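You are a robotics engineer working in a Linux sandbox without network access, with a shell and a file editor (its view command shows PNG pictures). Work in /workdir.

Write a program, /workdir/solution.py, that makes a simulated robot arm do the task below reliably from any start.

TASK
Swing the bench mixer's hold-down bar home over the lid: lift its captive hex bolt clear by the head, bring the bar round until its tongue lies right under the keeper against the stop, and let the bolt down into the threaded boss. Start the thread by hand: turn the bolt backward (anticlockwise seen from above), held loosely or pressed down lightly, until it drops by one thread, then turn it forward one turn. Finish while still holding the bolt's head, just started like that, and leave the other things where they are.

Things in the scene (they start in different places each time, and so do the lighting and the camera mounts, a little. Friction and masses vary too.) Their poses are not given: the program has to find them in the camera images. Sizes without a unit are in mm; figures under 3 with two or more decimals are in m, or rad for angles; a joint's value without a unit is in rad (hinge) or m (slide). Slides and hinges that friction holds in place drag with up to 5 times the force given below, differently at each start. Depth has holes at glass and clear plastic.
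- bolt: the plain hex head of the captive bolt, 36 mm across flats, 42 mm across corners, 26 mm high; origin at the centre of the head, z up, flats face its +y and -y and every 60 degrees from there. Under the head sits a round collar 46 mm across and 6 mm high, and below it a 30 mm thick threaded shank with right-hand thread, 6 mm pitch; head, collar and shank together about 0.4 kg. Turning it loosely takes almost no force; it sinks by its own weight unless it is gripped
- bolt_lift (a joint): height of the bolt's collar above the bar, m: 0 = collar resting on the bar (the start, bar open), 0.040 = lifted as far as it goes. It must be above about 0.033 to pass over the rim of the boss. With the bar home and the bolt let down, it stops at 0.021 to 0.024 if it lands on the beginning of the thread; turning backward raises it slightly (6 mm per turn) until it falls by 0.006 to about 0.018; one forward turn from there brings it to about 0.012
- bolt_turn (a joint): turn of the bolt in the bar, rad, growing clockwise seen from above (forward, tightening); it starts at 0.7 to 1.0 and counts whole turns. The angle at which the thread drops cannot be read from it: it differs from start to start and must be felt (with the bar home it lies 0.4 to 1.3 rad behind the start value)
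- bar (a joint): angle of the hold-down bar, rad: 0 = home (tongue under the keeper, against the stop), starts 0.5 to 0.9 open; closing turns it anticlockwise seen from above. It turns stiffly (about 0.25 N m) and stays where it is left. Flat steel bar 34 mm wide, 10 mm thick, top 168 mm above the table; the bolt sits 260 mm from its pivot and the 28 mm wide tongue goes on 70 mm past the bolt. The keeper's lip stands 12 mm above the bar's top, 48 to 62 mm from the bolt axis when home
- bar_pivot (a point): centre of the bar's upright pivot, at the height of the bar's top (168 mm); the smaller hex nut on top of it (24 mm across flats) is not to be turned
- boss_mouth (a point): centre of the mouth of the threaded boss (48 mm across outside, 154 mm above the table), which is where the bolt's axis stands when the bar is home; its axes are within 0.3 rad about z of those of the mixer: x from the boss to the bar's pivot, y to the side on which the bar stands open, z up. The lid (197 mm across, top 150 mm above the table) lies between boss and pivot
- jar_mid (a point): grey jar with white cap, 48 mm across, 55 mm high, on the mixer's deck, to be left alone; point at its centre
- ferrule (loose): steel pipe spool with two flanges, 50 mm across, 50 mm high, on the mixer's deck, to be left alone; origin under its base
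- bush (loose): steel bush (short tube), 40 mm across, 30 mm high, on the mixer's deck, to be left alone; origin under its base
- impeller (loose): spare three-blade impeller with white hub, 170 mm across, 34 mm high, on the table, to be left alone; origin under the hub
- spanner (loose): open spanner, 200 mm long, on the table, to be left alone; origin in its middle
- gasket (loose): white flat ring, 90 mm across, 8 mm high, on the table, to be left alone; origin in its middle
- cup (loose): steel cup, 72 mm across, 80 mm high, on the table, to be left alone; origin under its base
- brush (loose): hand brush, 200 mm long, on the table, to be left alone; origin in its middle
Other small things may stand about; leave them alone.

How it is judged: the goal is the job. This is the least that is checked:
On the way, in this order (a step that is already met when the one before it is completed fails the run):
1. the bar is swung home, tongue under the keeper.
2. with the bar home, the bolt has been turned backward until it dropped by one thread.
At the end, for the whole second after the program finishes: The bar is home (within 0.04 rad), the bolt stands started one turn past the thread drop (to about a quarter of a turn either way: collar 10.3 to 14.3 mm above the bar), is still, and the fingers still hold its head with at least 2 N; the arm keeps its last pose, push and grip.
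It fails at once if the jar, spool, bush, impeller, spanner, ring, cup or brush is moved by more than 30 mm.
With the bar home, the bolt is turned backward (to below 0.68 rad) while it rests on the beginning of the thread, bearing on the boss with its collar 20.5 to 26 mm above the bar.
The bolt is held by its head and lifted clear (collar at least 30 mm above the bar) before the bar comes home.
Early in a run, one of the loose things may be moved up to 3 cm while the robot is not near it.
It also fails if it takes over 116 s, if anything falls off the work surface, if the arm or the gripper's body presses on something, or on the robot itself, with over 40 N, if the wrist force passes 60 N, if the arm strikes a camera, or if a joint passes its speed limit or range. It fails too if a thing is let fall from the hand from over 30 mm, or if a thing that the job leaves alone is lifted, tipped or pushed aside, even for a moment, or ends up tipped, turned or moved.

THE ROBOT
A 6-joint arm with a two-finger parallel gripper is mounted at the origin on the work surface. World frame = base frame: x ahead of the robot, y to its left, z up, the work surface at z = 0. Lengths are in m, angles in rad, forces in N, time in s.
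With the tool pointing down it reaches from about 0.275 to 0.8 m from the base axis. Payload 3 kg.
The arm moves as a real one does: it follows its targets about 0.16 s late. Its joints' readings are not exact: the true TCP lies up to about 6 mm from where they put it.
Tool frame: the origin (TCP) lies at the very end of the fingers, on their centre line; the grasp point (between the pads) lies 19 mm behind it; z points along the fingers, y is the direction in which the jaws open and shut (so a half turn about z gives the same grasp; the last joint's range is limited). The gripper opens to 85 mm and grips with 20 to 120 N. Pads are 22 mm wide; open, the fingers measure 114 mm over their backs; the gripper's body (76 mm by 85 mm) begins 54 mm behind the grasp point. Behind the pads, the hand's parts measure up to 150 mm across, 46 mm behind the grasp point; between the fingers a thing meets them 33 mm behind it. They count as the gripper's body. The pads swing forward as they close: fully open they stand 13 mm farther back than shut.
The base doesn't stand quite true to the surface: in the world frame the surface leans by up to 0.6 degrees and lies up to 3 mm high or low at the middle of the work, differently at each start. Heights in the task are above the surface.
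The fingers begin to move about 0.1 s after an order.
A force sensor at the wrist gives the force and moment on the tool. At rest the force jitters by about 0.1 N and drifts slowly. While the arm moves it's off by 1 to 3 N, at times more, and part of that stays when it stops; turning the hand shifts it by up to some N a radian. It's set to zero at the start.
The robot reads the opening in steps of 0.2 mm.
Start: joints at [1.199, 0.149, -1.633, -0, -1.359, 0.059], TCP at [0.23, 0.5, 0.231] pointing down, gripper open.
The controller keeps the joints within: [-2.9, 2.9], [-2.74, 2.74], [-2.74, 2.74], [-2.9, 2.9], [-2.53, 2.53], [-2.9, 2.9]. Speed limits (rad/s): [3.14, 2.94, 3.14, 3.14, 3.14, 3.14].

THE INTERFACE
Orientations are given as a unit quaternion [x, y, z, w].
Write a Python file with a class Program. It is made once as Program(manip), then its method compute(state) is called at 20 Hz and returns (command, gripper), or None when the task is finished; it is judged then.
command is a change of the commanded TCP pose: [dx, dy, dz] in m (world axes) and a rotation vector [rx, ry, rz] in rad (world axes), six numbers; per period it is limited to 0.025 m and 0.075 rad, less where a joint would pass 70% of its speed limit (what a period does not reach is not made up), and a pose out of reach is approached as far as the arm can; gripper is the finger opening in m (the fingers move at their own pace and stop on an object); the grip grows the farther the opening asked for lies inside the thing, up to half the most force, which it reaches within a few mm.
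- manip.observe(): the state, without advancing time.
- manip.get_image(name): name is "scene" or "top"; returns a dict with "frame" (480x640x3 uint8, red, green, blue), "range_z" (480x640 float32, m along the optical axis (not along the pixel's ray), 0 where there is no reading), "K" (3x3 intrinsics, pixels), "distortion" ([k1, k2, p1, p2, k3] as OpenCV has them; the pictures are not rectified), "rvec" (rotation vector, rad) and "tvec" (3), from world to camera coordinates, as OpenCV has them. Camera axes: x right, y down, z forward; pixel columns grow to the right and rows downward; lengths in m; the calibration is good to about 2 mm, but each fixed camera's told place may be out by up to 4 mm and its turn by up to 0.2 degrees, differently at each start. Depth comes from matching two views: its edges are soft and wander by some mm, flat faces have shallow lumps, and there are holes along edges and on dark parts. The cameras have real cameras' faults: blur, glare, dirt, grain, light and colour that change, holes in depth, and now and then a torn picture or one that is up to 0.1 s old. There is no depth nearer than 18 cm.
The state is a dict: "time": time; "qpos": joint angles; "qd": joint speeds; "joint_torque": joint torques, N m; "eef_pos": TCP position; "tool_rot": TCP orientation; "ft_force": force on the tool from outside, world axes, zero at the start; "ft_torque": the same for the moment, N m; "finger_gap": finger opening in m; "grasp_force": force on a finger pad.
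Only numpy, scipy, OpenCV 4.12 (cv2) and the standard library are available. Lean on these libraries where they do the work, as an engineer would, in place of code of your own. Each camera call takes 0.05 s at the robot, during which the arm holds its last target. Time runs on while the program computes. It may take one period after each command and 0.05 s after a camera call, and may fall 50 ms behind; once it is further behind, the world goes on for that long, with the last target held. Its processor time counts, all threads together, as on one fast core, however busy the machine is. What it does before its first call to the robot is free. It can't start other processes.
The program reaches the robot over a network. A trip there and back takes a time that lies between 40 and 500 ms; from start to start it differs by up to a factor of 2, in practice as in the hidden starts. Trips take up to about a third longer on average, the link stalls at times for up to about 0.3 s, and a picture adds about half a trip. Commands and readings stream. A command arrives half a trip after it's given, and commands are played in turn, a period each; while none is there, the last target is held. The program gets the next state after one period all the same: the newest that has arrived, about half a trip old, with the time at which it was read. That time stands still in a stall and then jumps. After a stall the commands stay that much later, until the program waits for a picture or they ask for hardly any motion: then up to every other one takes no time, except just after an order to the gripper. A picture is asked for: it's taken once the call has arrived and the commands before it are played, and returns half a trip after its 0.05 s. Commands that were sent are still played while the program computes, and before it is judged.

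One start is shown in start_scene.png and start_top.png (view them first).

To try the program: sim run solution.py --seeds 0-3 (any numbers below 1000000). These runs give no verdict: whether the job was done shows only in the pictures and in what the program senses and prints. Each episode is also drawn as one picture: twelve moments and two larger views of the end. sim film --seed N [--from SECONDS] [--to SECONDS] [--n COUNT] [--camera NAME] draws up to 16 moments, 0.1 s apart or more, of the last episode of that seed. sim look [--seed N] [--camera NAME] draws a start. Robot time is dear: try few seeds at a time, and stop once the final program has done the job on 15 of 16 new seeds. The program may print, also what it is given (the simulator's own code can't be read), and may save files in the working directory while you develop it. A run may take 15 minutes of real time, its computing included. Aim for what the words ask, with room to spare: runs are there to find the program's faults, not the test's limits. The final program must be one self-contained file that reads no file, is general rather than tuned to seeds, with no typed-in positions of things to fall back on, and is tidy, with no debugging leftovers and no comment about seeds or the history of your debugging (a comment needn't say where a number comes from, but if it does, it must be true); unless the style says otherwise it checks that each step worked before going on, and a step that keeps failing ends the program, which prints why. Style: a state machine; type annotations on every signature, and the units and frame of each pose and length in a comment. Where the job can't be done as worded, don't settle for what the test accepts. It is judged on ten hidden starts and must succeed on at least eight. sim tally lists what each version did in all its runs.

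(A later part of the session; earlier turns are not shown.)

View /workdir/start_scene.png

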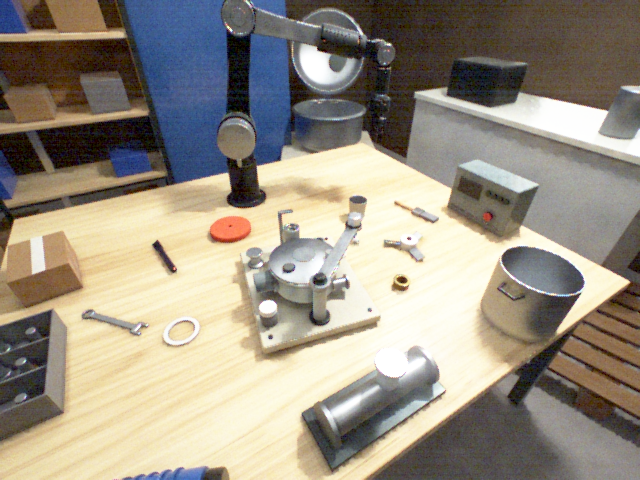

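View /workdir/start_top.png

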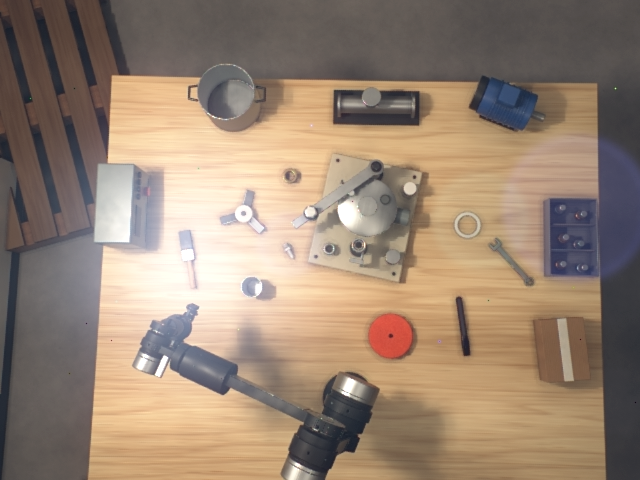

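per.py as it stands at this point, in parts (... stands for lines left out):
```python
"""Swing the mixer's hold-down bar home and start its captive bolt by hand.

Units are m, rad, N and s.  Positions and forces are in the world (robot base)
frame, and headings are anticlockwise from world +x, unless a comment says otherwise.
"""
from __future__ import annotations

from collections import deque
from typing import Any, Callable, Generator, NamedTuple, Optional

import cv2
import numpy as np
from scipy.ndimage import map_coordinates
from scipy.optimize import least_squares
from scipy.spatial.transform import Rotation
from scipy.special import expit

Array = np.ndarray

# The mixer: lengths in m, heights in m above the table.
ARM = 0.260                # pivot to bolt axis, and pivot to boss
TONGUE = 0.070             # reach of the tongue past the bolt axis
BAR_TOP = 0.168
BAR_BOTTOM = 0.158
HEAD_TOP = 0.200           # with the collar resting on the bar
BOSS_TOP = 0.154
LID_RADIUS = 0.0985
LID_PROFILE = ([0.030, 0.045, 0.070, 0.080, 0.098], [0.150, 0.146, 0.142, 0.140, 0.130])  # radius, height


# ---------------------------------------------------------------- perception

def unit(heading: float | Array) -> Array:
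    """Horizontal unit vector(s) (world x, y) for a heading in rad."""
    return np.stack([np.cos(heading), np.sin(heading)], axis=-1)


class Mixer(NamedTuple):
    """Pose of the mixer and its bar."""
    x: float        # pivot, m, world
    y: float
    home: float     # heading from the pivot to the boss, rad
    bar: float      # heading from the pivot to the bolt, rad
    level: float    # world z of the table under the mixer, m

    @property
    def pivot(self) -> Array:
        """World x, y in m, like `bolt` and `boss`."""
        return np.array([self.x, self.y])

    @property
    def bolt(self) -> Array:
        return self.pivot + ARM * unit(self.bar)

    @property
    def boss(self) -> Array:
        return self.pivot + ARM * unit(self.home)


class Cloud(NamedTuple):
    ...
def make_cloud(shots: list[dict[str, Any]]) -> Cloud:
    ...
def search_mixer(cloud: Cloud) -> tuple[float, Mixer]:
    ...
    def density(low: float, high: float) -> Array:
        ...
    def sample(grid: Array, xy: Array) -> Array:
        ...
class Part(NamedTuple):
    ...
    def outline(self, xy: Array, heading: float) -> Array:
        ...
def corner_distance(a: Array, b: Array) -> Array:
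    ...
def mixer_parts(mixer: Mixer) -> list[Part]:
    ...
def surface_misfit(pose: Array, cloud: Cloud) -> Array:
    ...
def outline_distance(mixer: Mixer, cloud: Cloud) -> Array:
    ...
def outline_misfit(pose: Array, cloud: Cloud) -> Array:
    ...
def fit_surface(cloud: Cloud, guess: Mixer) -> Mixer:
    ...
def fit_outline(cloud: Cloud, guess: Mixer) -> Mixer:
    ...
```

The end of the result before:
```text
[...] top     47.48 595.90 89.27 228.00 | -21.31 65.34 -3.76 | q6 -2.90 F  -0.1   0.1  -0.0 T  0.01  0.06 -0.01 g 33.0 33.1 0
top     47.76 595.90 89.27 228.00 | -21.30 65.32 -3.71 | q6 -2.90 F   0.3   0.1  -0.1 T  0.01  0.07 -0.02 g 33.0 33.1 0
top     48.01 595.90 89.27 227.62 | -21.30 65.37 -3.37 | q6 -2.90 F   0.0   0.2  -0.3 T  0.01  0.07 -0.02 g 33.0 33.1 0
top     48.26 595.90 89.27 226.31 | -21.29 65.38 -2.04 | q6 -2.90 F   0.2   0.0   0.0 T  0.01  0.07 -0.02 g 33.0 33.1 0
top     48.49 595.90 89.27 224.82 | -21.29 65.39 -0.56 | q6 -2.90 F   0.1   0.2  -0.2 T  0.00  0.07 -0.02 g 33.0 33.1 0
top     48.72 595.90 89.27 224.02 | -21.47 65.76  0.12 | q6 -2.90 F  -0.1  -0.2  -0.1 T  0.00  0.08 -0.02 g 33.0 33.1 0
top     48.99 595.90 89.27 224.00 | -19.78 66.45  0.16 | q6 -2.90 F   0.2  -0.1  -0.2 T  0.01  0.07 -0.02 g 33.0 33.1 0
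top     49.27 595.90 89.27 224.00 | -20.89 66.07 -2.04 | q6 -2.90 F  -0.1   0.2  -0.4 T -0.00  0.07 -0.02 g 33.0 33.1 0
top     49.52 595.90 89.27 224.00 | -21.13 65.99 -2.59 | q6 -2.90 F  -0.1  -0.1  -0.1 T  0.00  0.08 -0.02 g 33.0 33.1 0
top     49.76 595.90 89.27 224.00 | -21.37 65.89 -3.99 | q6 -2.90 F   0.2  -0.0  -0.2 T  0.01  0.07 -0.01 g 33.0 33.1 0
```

```bash
cd /workdir; cat > ctl.py <<'E'


# ---------------------------------------------------------------- the hand

class StepFailed(Exception):
    """A step's check did not hold; the text says why."""


class Hand:
    """The downward-pointing gripper: what it has been told, and what it senses."""

    def __init__(self, state: dict[str, Any]) -> None:
        jaw_axis = Rotation.from_quat(state["tool_rot"]).apply([0.0, 1.0, 0.0])
        self.target = np.array(state["eef_pos"])                 # commanded TCP, m, world
        self.heading = float(np.arctan2(jaw_axis[1], jaw_axis[0]))  # commanded heading of the jaw axis, rad
        self.opening = WIDE                                      # commanded finger gap, m
        self.state = state
        self.readings: deque[Array] = deque([state["ft_force"]], maxlen=3)
        self.bias = np.zeros(3)                                  # reading of the empty hand, N, world

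    def sense(self, state: dict[str, Any]) -> None:
        self.state = state
        self.readings.append(state["ft_force"])

    def command(self, velocity: Array) -> tuple[Array, float]:
        """One period's order for a velocity [vx, vy, vz (m/s), turn about z (rad/s)], world."""
        step = velocity * PERIOD
        self.target = self.target + step[:3]
        self.heading += step[3]
        return np.array([*step[:3], 0.0, 0.0, step[3]]), self.opening

    def tare(self) -> None:
        self.bias = np.mean(self.readings, axis=0)

    @property
    def force(self) -> Array:
        """Outside force on the hand, N, world."""
        return np.mean(self.readings, axis=0) - self.bias

    @property
    def position(self) -> Array:
        """Measured TCP, m, world."""
        return self.state["eef_pos"]

    @property
    def wrist(self) -> float:
        """Measured angle of the last joint, rad; it grows as the hand turns clockwise."""
        return float(self.state["qpos"][5])

    @property
    def holds_head(self) -> bool:
        return abs(self.state["finger_gap"] - FLATS) < 0.0015 and self.state["grasp_force"] > 8.0

    def wrist_at(self, xy: Array, heading: float | Array) -> float | Array:
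        """Last joint's angle (rad) after a move from rest to xy (m, world) and this jaw heading."""
        base_turn = np.arctan2(xy[1], xy[0]) - np.arctan2(self.target[1], self.target[0])
        return self.wrist + base_turn - (heading - self.heading)

    def give_way(self, slack: float) -> Array:
        """Horizontal velocity (m/s, world) that relieves side force beyond `slack` N."""
        side = self.force[:2]
        size = float(np.linalg.norm(side))
        return side / max(size, slack) * min(SIDE_GAIN * max(size - slack, 0.0), 0.004)

    def bear(self, force: float) -> float:
        """Vertical velocity (m/s) that brings the upward force on the hand to `force` N."""
        return float(np.clip(AXIAL_GAIN * (self.force[2] - force), -0.003, 0.003))


def velocity(xy: Array | tuple[float, float] = (0.0, 0.0), z: float = 0.0, turn: float = 0.0) -> Array:
    """Hand velocity: m/s along the world axes, and rad/s anticlockwise seen from above."""
    return np.array([xy[0], xy[1], z, turn])


def periods(seconds: float) -> range:
    return range(int(np.ceil(seconds / PERIOD)))


def ramp(seconds: float) -> Array:
    """Rates (1/s), one per period, that take a quantity smoothly from 0 to 1."""
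    return np.diff(-0.5 * np.cos(np.linspace(0.0, np.pi, len(periods(seconds)) + 1))) / PERIOD


def pause(seconds: float = SETTLE) -> Motion:
    for _ in periods(seconds):
        yield velocity()


def beyond(value: float, slack: float) -> float:
    """The part of a value that lies outside +-slack."""
    return value - float(np.clip(value, -slack, slack))


# ---------------------------------------------------------------- the task

class Program:
    """State machine.  Each state yields hand velocities and returns the next state."""

    def __init__(self, manip: Any) -> None:
        self.manip = manip
        self.hand = Hand(manip.observe())
        self.actions: dict[State, Callable[[], Action]] = {
            State.LOCATE: self.locate, State.APPROACH: self.approach, State.CENTRE: self.centre,
            State.LIFT: self.lift, State.SWING: self.swing, State.CLEAR_RIM: self.clear_rim,
            State.FIND_STOP: self.find_stop, State.LET_DOWN: self.let_down,
            State.TURN_BACK: self.turn_back, State.TURN_FORWARD: self.turn_forward,
            State.REGRIP: self.regrip, State.HOLD: self.hold}
        self.state = State.LOCATE
        self.action = self.locate()
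        self.mixer: Mixer
        self.arc_centre = np.zeros(2)  # centre of the TCP's path as the bar swings, m, world
        self.rest_z = 0.0              # TCP height at which the held bolt's collar is on the bar, m, world
        self.hanging = 0.0             # upward force on the hand with the bolt hanging in it, N
        self.drop_wrist = 0.0          # last joint's angle at the thread drop, for the present grip, rad
        self.drop_lift = 0.0           # collar above the bar just after the drop, m

    def compute(self, state: dict[str, Any]) -> Optional[tuple[Array, float]]:
        self.hand.sense(state)
        while self.state is not State.DONE:
            try:
                if np.linalg.norm(self.hand.force) > MAX_FORCE:
                    raise StepFailed(f"the wrist force passed {MAX_FORCE:.0f} N")
                if state["time"] > MAX_TIME:
                    raise StepFailed("time ran out")
                return self.hand.command(next(self.action))
            except StopIteration as finished:
                self.state = finished.value
                if self.state is not State.DONE:
                    self.action = self.actions[self.state]()
            except StepFailed as failure:
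                self.report(f"FAILED: {failure}")
                self.state = State.DONE
        return None

    def report(self, text: str) -> None:
        print(f"{self.hand.state['time']:5.1f} s {self.state.name}: {text}")

    @property
    def bolt_lift(self) -> float:
        """Height of the held bolt's collar above the bar, m."""
        return float(self.hand.position[2] - self.rest_z)

    def bar_opening(self, tcp: Array) -> float:
        """Angle (rad) from the bar to its home as the cameras saw it, for a TCP (m, world) holding the bolt."""
        x, y = tcp[:2] - self.arc_centre
        return float((self.mixer.home - np.arctan2(y, x) + np.pi) % (2 * np.pi) - np.pi)

    def check_grip(self) -> None:
        if not self.hand.holds_head:
            raise StepFailed("the fingers lost the bolt's head")

    # Motions that the states share.

    def move(self, goal: Array, turn: float = 0.0, speed: float = 0.03) -> Motion:
        """Move the TCP to `goal` (m, world) at a mean speed in m/s, turning anticlockwise by `turn` rad."""
        change = np.append(goal - self.hand.target, turn)
        for rate in ramp(0.3 + max(np.linalg.norm(change[:3]) / speed, abs(turn) / 0.9)):
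            yield change * rate

    def move_to_lift(self, lift: float) -> Motion:
        """Bring the held bolt's collar to `lift` m above the bar, giving way sideways."""
        change = self.rest_z + lift - self.hand.target[2]
        for rate in ramp(0.4 + abs(change) / 0.02):
            yield velocity(self.hand.give_way(3.0), change * rate)

    def close_on_head(self) -> Motion:
        """Close slowly, and let the finger that touches first push the hand onto the bolt's axis."""
        hand = self.hand
        hand.tare()
        calm = 0
        for _ in periods(12.0):
            side = float(np.linalg.norm(hand.force[:2]))
            hand.opening = max(GRIP, hand.opening - 0.007 * PERIOD * float(np.clip((12.0 - side) / 6.0, 0, 1)))
            calm = calm + 1 if hand.opening == GRIP and hand.holds_head and side < 4.0 else 0
            if calm * PERIOD > 0.5:
                return
            yield velocity(hand.give_way(1.0), hand.bear(0.0))
        if not hand.holds_head:
            raise StepFailed(f"no grip on the head's flats (gap {1000 * hand.state['finger_gap']:.1f} mm)")

    def change_grip(self, turn: float, opening: float) -> Motion:
        """Open to `opening` m, turn anticlockwise by `turn` rad round the resting head, and grip again."""
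        self.hand.opening = opening
        yield from pause(0.4)
        yield from self.move(self.hand.target, turn)
        yield from pause()
        yield from self.close_on_head()

    def bar_axes(self) -> tuple[Array, Array]:
        """Unit vectors (world x, y) out along the bar and in its closing direction."""
        heading = self.mixer.home - self.bar_opening(self.hand.target)
        return unit(heading), unit(heading + np.pi / 2)

    def resistance(self) -> float:
        """Force against closing the bar, N."""
        return float(-self.hand.force[:2] @ self.bar_axes()[1])

    def along_arc(self, speed: float) -> Array:
        """Velocity that closes the bar at `speed` m/s at the bolt, giving way along the bar."""
        self.check_grip()
        outward, closing = self.bar_axes()
        relief = SIDE_GAIN * beyond(float(self.hand.force[:2] @ outward), 1.5)
        return velocity(speed * closing + (relief - speed ** 2 * PERIOD / (2 * ARM)) * outward)

    def swing_to(self, opening: float, speed: float) -> Generator[Array, None, float]:
        """Swing until the bar is `opening` rad open, at a mean speed in m/s; returns its drag in N."""
        length = ARM * (self.bar_opening(self.hand.target) - opening)
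        drag = []
        for rate in ramp(0.5 + abs(length) / speed):
            drag.append(self.resistance())
            if drag[-1] > 25.0:
                raise StepFailed("the bar is blocked before it is home")
            yield self.along_arc(length * rate)
        return float(np.median(drag))

    def seat(self, force: float) -> Motion:
        """Lower the bolt until the thread steadily pushes the hand up with about `force` N."""
        steady = 0
        for _ in periods(12.0):
            self.check_grip()
            steady = steady + 1 if abs(self.hand.force[2] - force) < 3.0 else 0
            if steady * PERIOD > 0.4:
                return
            free = self.hand.force[2] < self.hanging + 2.0
            yield velocity(self.hand.give_way(2.0), -CREEP if free else self.hand.bear(force))
        raise StepFailed("the bolt does not come to rest on the thread")

    # The states.

    def locate(self) -> Action:
        """Find the mixer with each camera, and accept the mean if they agree."""
        for _ in range(3):
            top, scene = (make_cloud([self.manip.get_image(name) for _ in range(3)]) for name in ("top", "scene"))
            score, guess = search_mixer(top)
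            if score > 0.65:
                above = fit_outline(top, guess)
                aslant = fit_surface(scene, above)
                apart = max(np.linalg.norm(above.bolt - aslant.bolt), np.linalg.norm(above.boss - aslant.boss))
                if apart < 0.028:
                    self.mixer = Mixer(*np.mean([above, aslant], axis=0))
                    self.report(f"bar {self.mixer.home - self.mixer.bar:.2f} rad open, "
                                f"the cameras agree within {1000 * apart:.0f} mm")
                    return State.APPROACH
            yield from pause()
        raise StepFailed("the cameras do not find the mixer, or disagree about it")

    def approach(self) -> Action:
        """Lower the open fingers round the head, facing the flats that lie most nearly along the bar."""
        hand, mixer = self.hand, self.mixer
        headings = mixer.bar - START_TURN + np.pi / 2 + FACET + np.pi * np.arange(-4, 4)
        heading = headings[np.argmin(np.abs(hand.wrist_at(mixer.bolt, headings) - 0.5))]
        height = HEAD_TOP + 0.04
        yield from self.move(np.append(hand.target[:2], max(hand.target[2], height + 0.02)), speed=0.1)
        yield from self.move(np.append(mixer.bolt, height), heading - hand.heading, speed=0.2)
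        yield from self.move(np.append(mixer.bolt, HEAD_TOP + 0.006), speed=0.05)
        yield from pause()
        if np.linalg.norm(hand.position - hand.target) > 0.005:
            raise StepFailed("the hand did not arrive over the bolt")
        hand.tare()
        while hand.target[2] > mixer.level + HEAD_TOP - GRIP_DEPTH:
            if hand.force[2] > 6.0:
                yield from self.move(np.append(mixer.bolt, height), speed=0.1)
                raise StepFailed("a finger came down on something")
            yield velocity(z=-0.012)
        hand.opening = 0.066
        yield from pause()
        return State.CENTRE

    def centre(self) -> Action:
        """Grip across the bar, then along it, to centre the hand; then take a grip with room to turn back."""
        hand = self.hand
        yield from self.close_on_head()
        yield from self.change_grip(FACET, 0.064)
        turns = -FACET * np.arange(1, 5)
        wrist = hand.wrist_at(self.mixer.boss, hand.heading + turns)
        yield from self.change_grip(turns[np.argmin(np.abs(wrist - 0.9))], 0.052)
        self.arc_centre = hand.target[:2] - ARM * unit(self.mixer.bar)
        self.rest_z = float(hand.position[2])
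        self.report(f"head gripped {1000 * np.linalg.norm(hand.target[:2] - self.mixer.bolt):.1f} mm "
                    "from where it was seen")
        return State.LIFT

    def lift(self) -> Action:
        """Lift the bolt, and check that its weight hangs in the hand."""
        yield from self.move_to_lift(0.035)
        yield from pause()
        self.check_grip()
        self.hanging = float(self.hand.force[2])
        self.report(f"the hand carries {-self.hanging:.1f} N")
        return State.SWING

    def swing(self) -> Action:
        """Swing the bar until the bolt is near the boss.

        The hand keeps its heading, so the bolt turns forward in the bar, away from the thread drop.
        """
        yield from self.swing_to(0.21, 0.04)
        yield from pause()
        return State.CLEAR_RIM

    def clear_rim(self) -> Action:
        """Feel for the top of the bolt's travel, as the table may lean, and carry it just below that."""
        hand = self.hand
        while hand.force[2] > self.hanging - 6.0:
            self.check_grip()
            if self.bolt_lift > FULL_LIFT + 0.006:
                raise StepFailed("the top of the bolt's travel cannot be felt")
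            yield velocity(hand.give_way(2.0), CREEP)
        self.report(f"top of travel felt at {1000 * self.bolt_lift:.1f} mm")
        self.rest_z = float(hand.position[2]) - FULL_LIFT
        yield from self.move_to_lift(FULL_LIFT - 0.003)
        return State.FIND_STOP

    def find_stop(self) -> Action:
        """Swing on, creep until the tongue meets the stop, and ease off."""
        hand = self.hand
        drag = yield from self.swing_to(0.03, 0.02)
        while self.resistance() < drag + 7.0:
            if self.bar_opening(hand.position) < -0.06:
                raise StepFailed("the stop cannot be felt")
            yield self.along_arc(0.003)
        miss = self.bar_opening(hand.position)
        self.report(f"stop felt {miss:+.3f} rad from where home was seen, drag {drag:.1f} N")
        if miss > 0.06:
            raise StepFailed("the bar is blocked before it is home")
        for _ in periods(1.5):
            yield self.along_arc(SIDE_GAIN * (3.0 - self.resistance()))
        return State.LET_DOWN

    def let_down(self) -> Action:
        """Lower the bolt into the boss, onto the beginning of the thread."""
        hand = self.hand
        while hand.target[2] > self.rest_z + 0.026 and hand.force[2] < PRESS:
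            yield velocity(hand.give_way(3.0), -0.005)
        yield from self.seat(PRESS)
        self.report(f"bolt rests at {1000 * self.bolt_lift:.1f} mm")
        if not 0.018 < self.bolt_lift < 0.027:
            raise StepFailed("the bolt did not land on the beginning of the thread")
        return State.TURN_BACK

    def turn_back(self) -> Action:
        """Turn backward, pressing lightly, until the thread lets the bolt fall by one pitch."""
        hand = self.hand
        crest, self.drop_wrist = self.bolt_lift, hand.wrist
        while self.bolt_lift > crest - PITCH / 2:
            self.check_grip()
            if hand.wrist < -WRIST_RANGE + 0.3:
                raise StepFailed("no thread drop was felt")
            if hand.force[2] > self.hanging + 2.5:
                if self.bolt_lift > crest - 0.001:
                    crest, self.drop_wrist = max(crest, self.bolt_lift), hand.wrist
                yield velocity(hand.give_way(2.0), LEAD * BACK_SPEED + hand.bear(PRESS), BACK_SPEED)
            else:
                yield velocity(hand.give_way(2.0), -CREEP)
        yield from self.seat(PRESS)
        self.drop_lift = self.bolt_lift - LEAD * (self.drop_wrist - hand.wrist)
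        fall = crest - self.drop_lift
        self.report(f"bolt dropped by {1000 * fall:.1f} mm to {1000 * self.drop_lift:.1f} mm")
        if abs(fall - PITCH) > 0.0025:
            raise StepFailed("the drop was not one thread")
        return State.TURN_FORWARD

    def turn_forward(self) -> Action:
        """Follow the thread down to one turn past the drop, or as far as the wrist goes."""
        hand = self.hand
        goal = self.drop_wrist + 2 * np.pi
        turn = goal - hand.wrist if goal < WRIST_RANGE else min(np.pi, WRIST_RANGE - hand.wrist)
        for rate in turn * ramp(0.5 + turn / FORWARD_SPEED):
            self.check_grip()
            yield velocity(hand.give_way(2.0), hand.bear(PRESS / 2) - LEAD * rate, -rate)
        for _ in periods(SETTLE):
            yield velocity(hand.give_way(2.0), hand.bear(PRESS / 2))
        return State.HOLD if goal < WRIST_RANGE else State.REGRIP

    def regrip(self) -> Action:
        """The wrist has less than one turn: leave the bolt in the thread and go back by whole flats."""
        turn = FACET * np.ceil((self.drop_wrist + 2 * np.pi - WRIST_RANGE) / FACET)
        yield from self.change_grip(turn, 0.050)
        self.drop_wrist -= turn
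        return State.TURN_FORWARD

    def hold(self) -> Action:
        """Come to rest, and check that the turn drew the held bolt in by one pitch."""
        yield from pause()
        self.check_grip()
        advance = self.drop_lift - self.bolt_lift
        turns = (self.hand.wrist - self.drop_wrist) / (2 * np.pi)
        self.report(f"{turns:.2f} turn past the drop, drawn in by {1000 * advance:.1f} mm "
                    f"to {1000 * self.bolt_lift:.1f} mm, grip {self.hand.state['grasp_force']:.0f} N")
        if abs(advance - PITCH) > 0.002:
            raise StepFailed("the bolt did not follow the thread")
        return State.DONE
E
python3 - <<'E'
s=open('per.py').read()
s=s.replace("from collections import deque\n","from collections import deque\nfrom enum import Enum, auto\n")
s=s.replace("Array = np.ndarray\n",'''
class State(Enum):
    LOCATE = auto()
    APPROACH = auto()
    CENTRE = auto()
    LIFT = auto()
    SWING = auto()
    CLEAR_RIM = auto()
    FIND_STOP = auto()
    LET_DOWN = auto()
    TURN_BACK = auto()
    TURN_FORWARD = auto()
    REGRIP = auto()
    HOLD = auto()
    DONE = auto()


Array = np.ndarray
Motion = Generator[Array, None, None]    # yields one hand velocity per period
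Action = Generator[Array, None, State]   # the same, and returns the next state
''')
s=s.replace("# radius, height\n",'''# radius, height

# The bolt.
FLATS = 0.036              # head across flats, m
FACET = np.pi / 3          # from one flat to the next, rad
START_TURN = 0.85          # middle of the range of its starting turn in the bar, rad, clockwise
FULL_LIFT = 0.040          # collar above the bar at the top of its travel, m
PITCH = 0.006              # m per turn
LEAD = PITCH / (2 * np.pi)  # m per rad

# The robot and its handling.
PERIOD = 0.05              # s
SETTLE = 0.8               # for a move to end and its readings to come back, s
WRIST_RANGE = 2.7          # used range of the last joint, either way, rad
WIDE = 0.085               # finger gap for the approach, m
GRIP = 0.034               # finger gap ordered to hold the head, m
GRIP_DEPTH = 0.018         # TCP below the top of the head, m
PRESS = 5.0                # light push on the bolt, on top of its weight, N
CREEP = 0.002              # vertical speed when feeling for a contact, m/s
SIDE_GAIN = 1.2e-4         # giving way to side force, m/s per N
AXIAL_GAIN = 0.8e-4        # holding a vertical force, m/s per N
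BACK_SPEED = 0.35          # rad/s
FORWARD_SPEED = 0.6        # mean, rad/s
MAX_FORCE = 45.0           # N
MAX_TIME = 113.0           # s
''')
open('solution.py','w').write(s+open('ctl.py').read())
E
cat > logtail.py <<'E'

import pickle
_P=Program
class Program(_P):
    def compute(s,st):
        if not hasattr(s,'log'): s.log=[]
        r=_P.compute(s,st); h=s.hand
        s.log.append((s.state.name,st,h.target.copy(),h.heading,h.opening,st['ft_force']-h.bias))
        if r is None:
            k='%d'%(s.mixer.x*1e6); print('log',k,np.round(s.mixer,4)); pickle.dump(s.log,open(f'/workdir/data/l{k}.pkl','wb'))
        return r
E
cat > plot.py <<'E'
import pickle,sys,numpy as np,cv2
L=pickle.load(open(f'data/l{sys.argv[1]}.pkl','rb'))
t0=float(sys.argv[2]) if len(sys.argv)>2 else 10; t1=float(sys.argv[3]) if len(sys.argv)>3 else 200
L=[l for l in L if t0<=l[1]['time']<=t1]; t=np.array([l[1]['time'] for l in L]); g=lambda k:np.array([l[1][k] for l in L])
P=np.array([l[2] for l in L])
rows=[('F xyz(rgb)',np.array([l[5] for l in L])),('T',g('ft_torque')),('z mm',np.c_[g('eef_pos')[:,2],P[:,2]]*1e3),('pos-target',np.clip((g('eef_pos')-P)*1e3,-3,3)),('q6',g('qpos')[:,5:]),('gap, grip',np.c_[g('finger_gap')*1e3,g('grasp_force')])]
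W,H=1800,230; I=np.full((H*len(rows)+20,W,3),255,np.uint8); X=lambda a:(60+(a-t[0])/(t[-1]-t[0])*(W-70))
tx=lambda s,x,y:cv2.putText(I,s,(int(x),int(y)),0,.42,(0,0,0),1,16)
for i in range(1,len(L)):
    if L[i][0]!=L[i-1][0]: I[:,int(X(t[i]))]=170; tx(L[i][0][:9],X(t[i]),10)
for a in range(int(t[0])+1,int(t[-1])+1,2): tx(str(a),X(a)-6,len(I)-5)
for r,(n,A) in enumerate(rows):
    lo,hi=A.min(),A.max()+1e-6; Y=lambda a:r*H+H-8-(a-lo)/(hi-lo)*(H-28)
    st=min(s for s in(.01,.02,.05,.1,.2,.5,1,2,5,10,20,50) if (hi-lo)/s<10)
    for v in np.arange(np.ceil(lo/st)*st,hi,st): I[int(Y(v)),55:]=225; tx('%g'%round(v,2),5,Y(v)+4)
    tx(n,62,r*H+24)
    for k in range(A.shape[1]): cv2.polylines(I,[np.c_[X(t),Y(A[:,k])].astype(np.int32)],0,[(0,0,220),(0,160,0),(220,0,0)][k],1,16)
cv2.imwrite('p.png',I)
E
cat solution.py logtail.py > dev.py; sim run dev.py --seeds 0 | tee out; python3 plot.py $(awk '$1=="log"{print $2}' out)
```

View /workdir/p.png

```text
seed 0: ran (71.66 s, 0.22 s of it while the program computed)
  peaks (forces smoothed over 0.04 s; joint_speed as a share of its limit): {'wrist_N': 21.32, 'joint_speed': 0.34}
  printed:
      0.0 s LOCATE: bar 0.73 rad open, the cameras agree within 13 mm
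     36.8 s CENTRE: head gripped 0.4 mm from where it was seen
     39.8 s LIFT: the hand carries 4.5 N
     48.0 s CLEAR_RIM: top of travel felt at 39.4 mm
     54.3 s FIND_STOP: stop felt +0.003 rad from where home was seen, drag 1.7 N
     70.0 s LET_DOWN: FAILED: the bolt does not come to rest on the thread
    log 741123 [ 7.4110e-01 -1.2730e-01  2.8938e+00  2.1618e+00  1.1000e-03]
seed 0 drawn, picture: /workdir/pics/film_8_0.png
1 run
```

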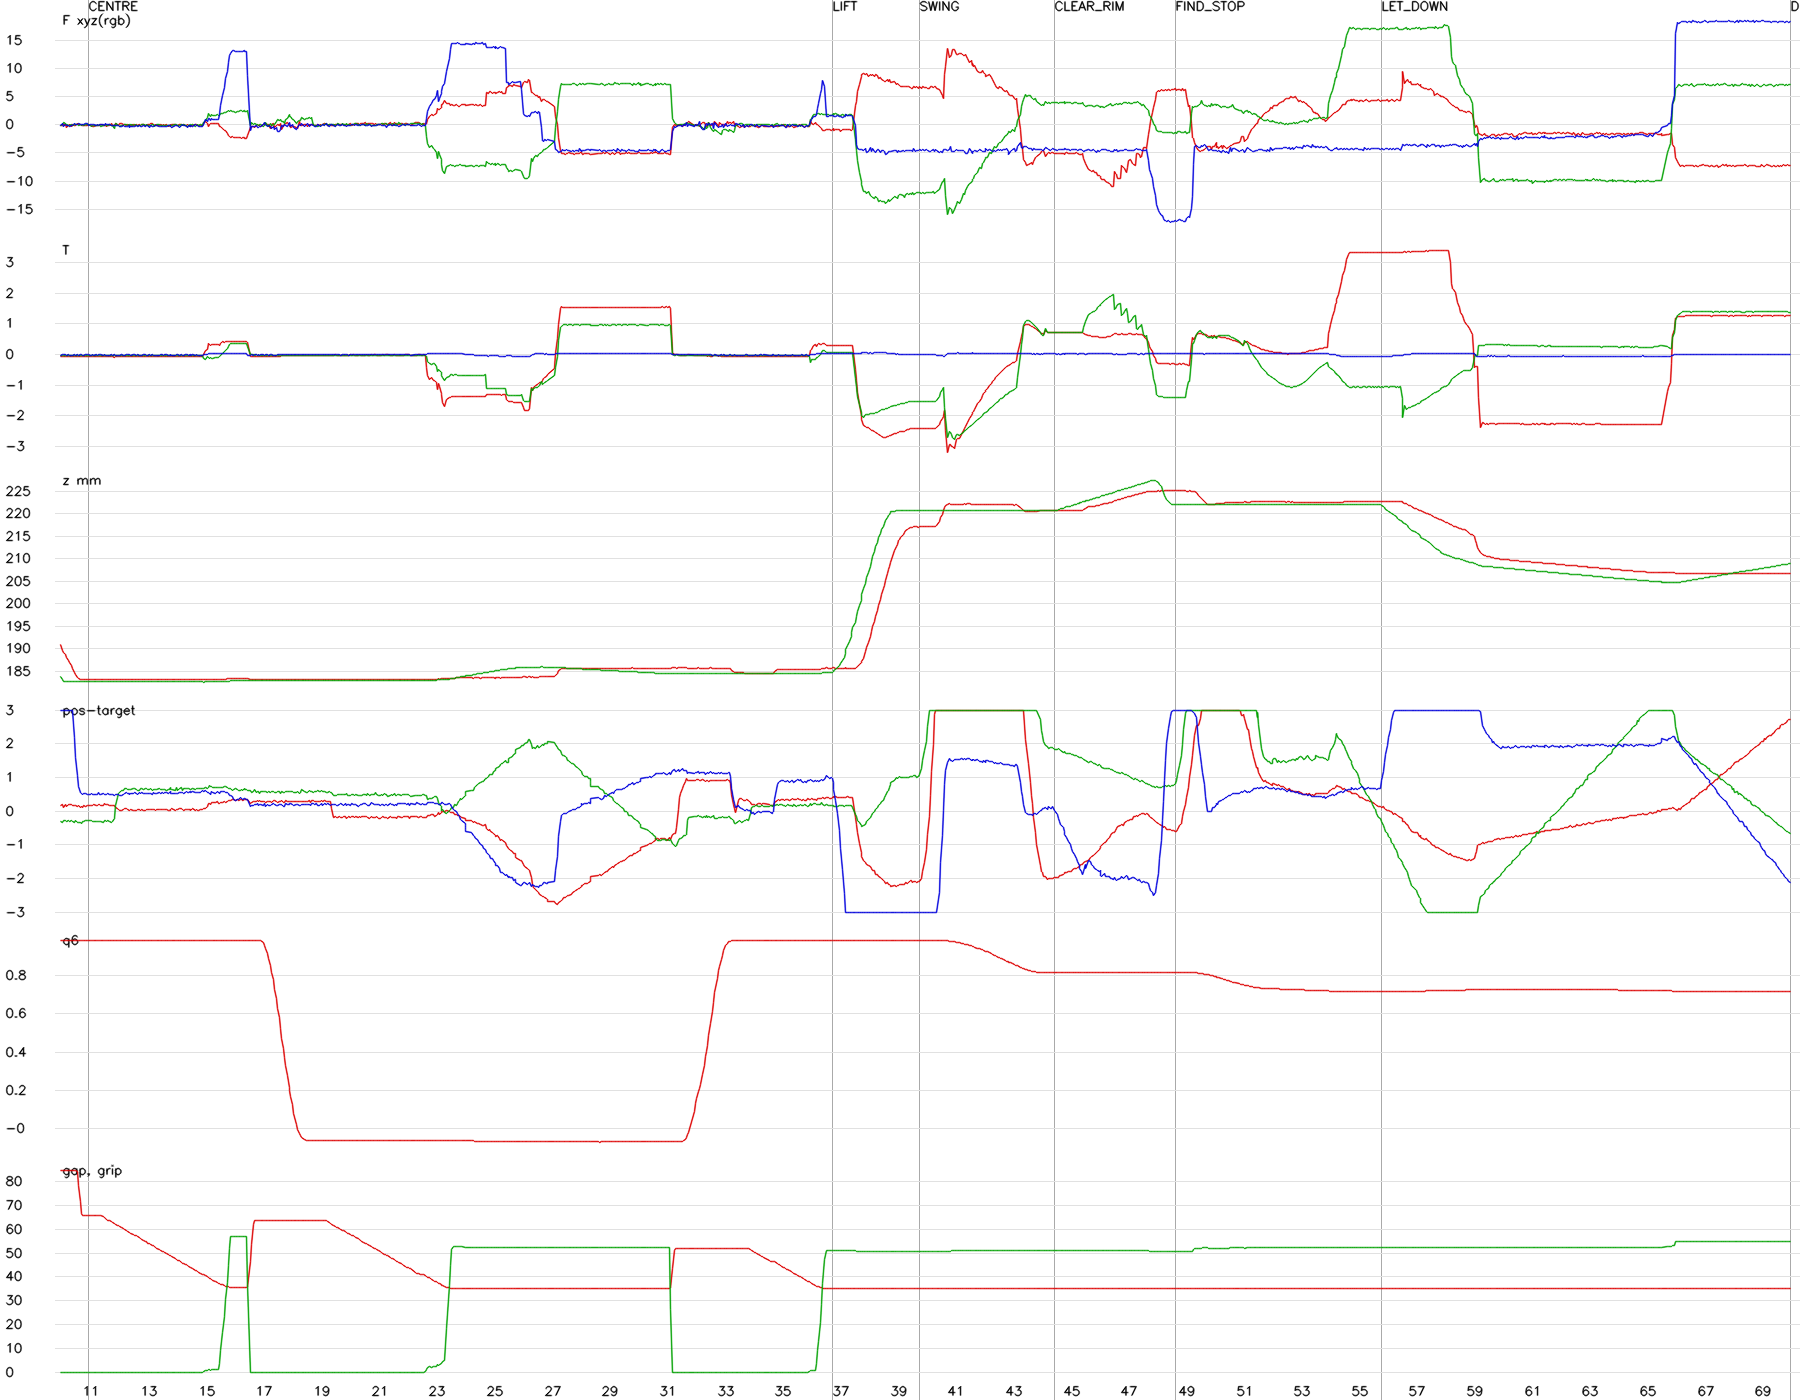

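```bash
cd /workdir; cat > ed.py <<'E'
import re
class Ed:
    def __init__(s): s.t=open('solution.py').read()
    def rep(s,a,b):
        assert a in s.t,a
        s.t=s.t.replace(a,b)
    def fn(s,name,new):
        m=re.search(r'^( *)def %s\(.*?(?=\n\n+(?:\1(?:def|@|#)|\S)|\n\Z)'%name,s.t,re.S|re.M); assert m,name
        s.t=s.t[:m.start()]+new.strip('\n')+s.t[m.end():] if new else s.t[:m.start()]+s.t[m.end():].lstrip('\n')
    def save(s): open('solution.py','w').write(s.t)
E
python3 - <<'E'
from ed import *
e=Ed()
e.fn('give_way','''
    def give_way(self) -> Array:
        """Horizontal velocity (m/s, world) that draws the target to where the bolt holds the hand.

        The joints stick in contact, so the target is tied to the measured position:
        integrating the force would wind it away and make the arm jump when it comes free.
        """
        return (self.position[:2] + SIDE_GIVE * self.force[:2] - self.target[:2]) / SIDE_TIME
''')
e.fn('bear','''
    def bear(self, force: float) -> float:
        """Vertical velocity (m/s) that in the same way keeps about `force` N of upward force on the hand."""
        return float(self.position[2] + AXIAL_GIVE * (self.force[2] - force) - self.target[2]) / AXIAL_TIME
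''')
e.fn('beyond','')
e.fn('close_on_head','''
    def close_on_head(self) -> Motion:
        """Close slowly, and let the finger that touches first push the hand onto the bolt's axis."""
        hand = self.hand
        hand.tare()
        jaws, held = unit(hand.heading), 0.0
        for _ in periods(12.0):
            side = abs(hand.force[:2] @ jaws)
            hand.opening = max(GRIP, hand.opening - PERIOD * float(np.interp(side, [5.0, 30.0], [0.009, 0.0])))
            held = held + PERIOD if hand.holds_head else 0.0
            if held > SETTLE and hand.opening == GRIP:
                return
            yield velocity(jaws * (hand.give_way() @ jaws)) if side > 2.0 or held else velocity()
        raise StepFailed(f"no grip on the head's flats (gap {1000 * hand.state['finger_gap']:.1f} mm)")
''')
e.fn('along_arc','''
    def along_arc(self, speed: float) -> Array:
        """Velocity that closes the bar at `speed` m/s at the bolt, giving way along the bar."""
        hand = self.hand
        self.check_grip()
        outward, closing = self.bar_axes()
        measured, ordered = (np.linalg.norm(tcp[:2] - self.arc_centre) for tcp in (hand.position, hand.target))
        relief = (measured + SIDE_GIVE * hand.force[:2] @ outward - ordered) / SIDE_TIME
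        return velocity(speed * closing + (relief - speed ** 2 * PERIOD / (2 * ARM)) * outward)
''')
e.fn('seat','''
    def seat(self) -> Motion:
        """Lower the bolt until it steadily bears on the thread."""
        hand = self.hand
        steady = 0.0
        for _ in periods(12.0):
            self.check_grip()
            steady = steady + PERIOD if hand.force[2] > BEARING else 0.0
            if steady > SETTLE:
                return
            yield velocity(hand.give_way(), hand.bear(PRESS) if steady else -CREEP)
        raise StepFailed("the bolt does not come to rest on the thread")
''')
e.t=re.sub(r'give_way\(\d\.0\)','give_way()',e.t)
e.rep("SIDE_GAIN * (3.0 - self.resistance())","float((hand.position - hand.target)[:2] @ self.bar_axes()[1]) / SIDE_TIME")
e.rep("> self.hanging + 2.5","> BEARING")
e.rep('''SIDE_GAIN = 1.2e-4         # giving way to side force, m/s per N
AXIAL_GAIN = 0.8e-4        # holding a vertical force, m/s per N
''','''SIDE_GIVE = 0.6e-4         # how far the target gives way to side force, m/N
SIDE_TIME = 0.6            # and how quickly, s
AXIAL_GIVE = 2.0e-4        # the same along the bolt, m/N
AXIAL_TIME = 1.0           # s
''')
e.rep("PRESS = 5.0                # light push on the bolt, on top of its weight, N\n","PRESS = 7.0                # light push on the bolt, on top of its weight, N\nBEARING = 1.5              # upward force on the hand above which the bolt rests on something, N\n")
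e.save()
E
cat solution.py logtail.py > dev.py; sim run dev.py --seeds 1 | tee out; python3 plot.py $(awk '$1=="log"{print $2}' out)
```

View /workdir/p.png

```text
seed 1: stopped at 51.40 s: the program stopped with an error, or used up its computing time (51.4 s, 0.37 s of it while the program computed)
  peaks (forces smoothed over 0.04 s; joint_speed as a share of its limit): {'wrist_N': 22.45, 'joint_speed': 0.34}
  printed:
    Traceback (most recent call last):
      File "/workdir/dev.py", line 635, in compute
        r=_P.compute(s,st); h=s.hand
      File "/workdir/dev.py", line 360, in compute
        return self.hand.command(next(self.action))
                                 ~~~~^^^^^^^^^^^^^
      File "/workdir/dev.py", line 571, in let_down
        yield from self.seat(PRESS)
                   ~~~~~~~~~^^^^^^^
    TypeError: Program.seat() takes 1 positional argument but 2 were given
      0.0 s LOCATE: bar 0.76 rad open, the cameras agree within 15 mm
     27.5 s CENTRE: head gripped 2.3 mm from where it was seen
     30.5 s LIFT: the hand carries 4.2 N
     39.8 s CLEAR_RIM: top of travel felt at 40.4 mm
     47.6 s FIND_STOP: stop felt -0.009 rad from where home was seen, drag 3.1 N
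seed 1 drawn, picture: /workdir/pics/film_9_1.png
1 run
Traceback (most recent call last):
  File "/workdir/plot.py", line 2, in <module>
    L=pickle.load(open(f'data/l{sys.argv[1]}.pkl','rb'))
                                ~~~~~~~~^^^
IndexError: list index out of range
```

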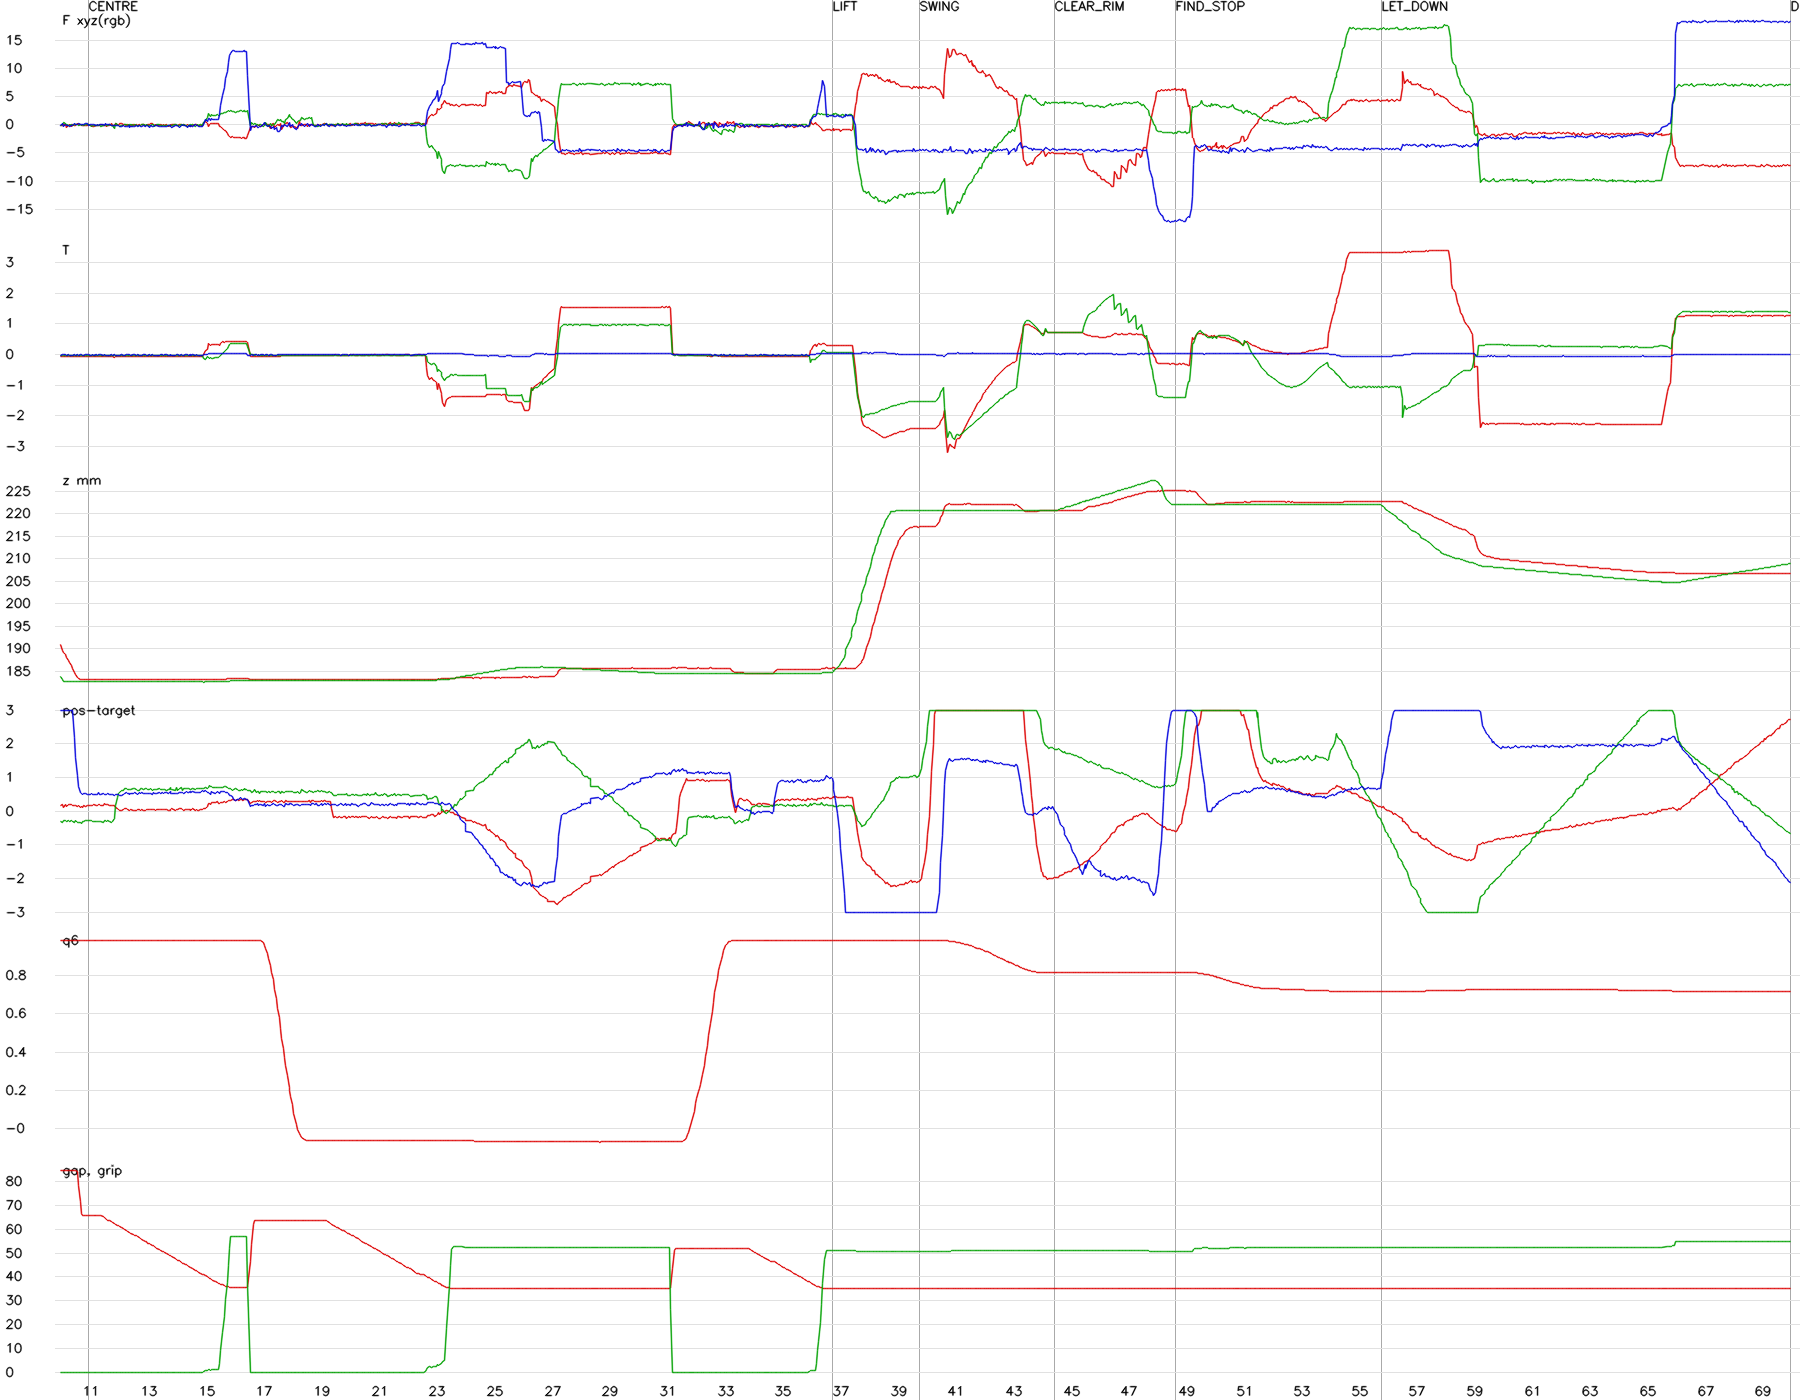

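```bash
cd /workdir; sed -i 's/self.seat(PRESS)/self.seat()/' solution.py; grep -n "GAIN\|beyond" solution.py; cat solution.py logtail.py > dev.py; sim run dev.py --seeds 1 | tee out; python3 plot.py $(awk '$1=="log"{print $2}' out)
```

View /workdir/p.png

```text
seed 1: ran (90.47 s, 0.33 s of it while the program computed)
  peaks (forces smoothed over 0.04 s; joint_speed as a share of its limit): {'wrist_N': 32.8, 'joint_speed': 0.4}
  printed:
      0.0 s LOCATE: bar 0.76 rad open, the cameras agree within 15 mm
     27.5 s CENTRE: head gripped 2.3 mm from where it was seen
     30.5 s LIFT: the hand carries 4.4 N
     39.5 s CLEAR_RIM: top of travel felt at 40.5 mm
     47.3 s FIND_STOP: stop felt -0.008 rad from where home was seen, drag 3.2 N
     55.2 s LET_DOWN: bolt rests at 22.4 mm
     67.0 s TURN_BACK: bolt dropped by 5.8 mm to 17.8 mm
     88.9 s HOLD: 1.00 turn past the drop, drawn in by 6.4 mm to 11.4 mm, grip 54 N
    log 737176 [ 7.3720e-01  4.5400e-02  3.3611e+00  2.6035e+00 -2.0000e-04]
seed 1 drawn, picture: /workdir/pics/film_10_1.png
1 run
```

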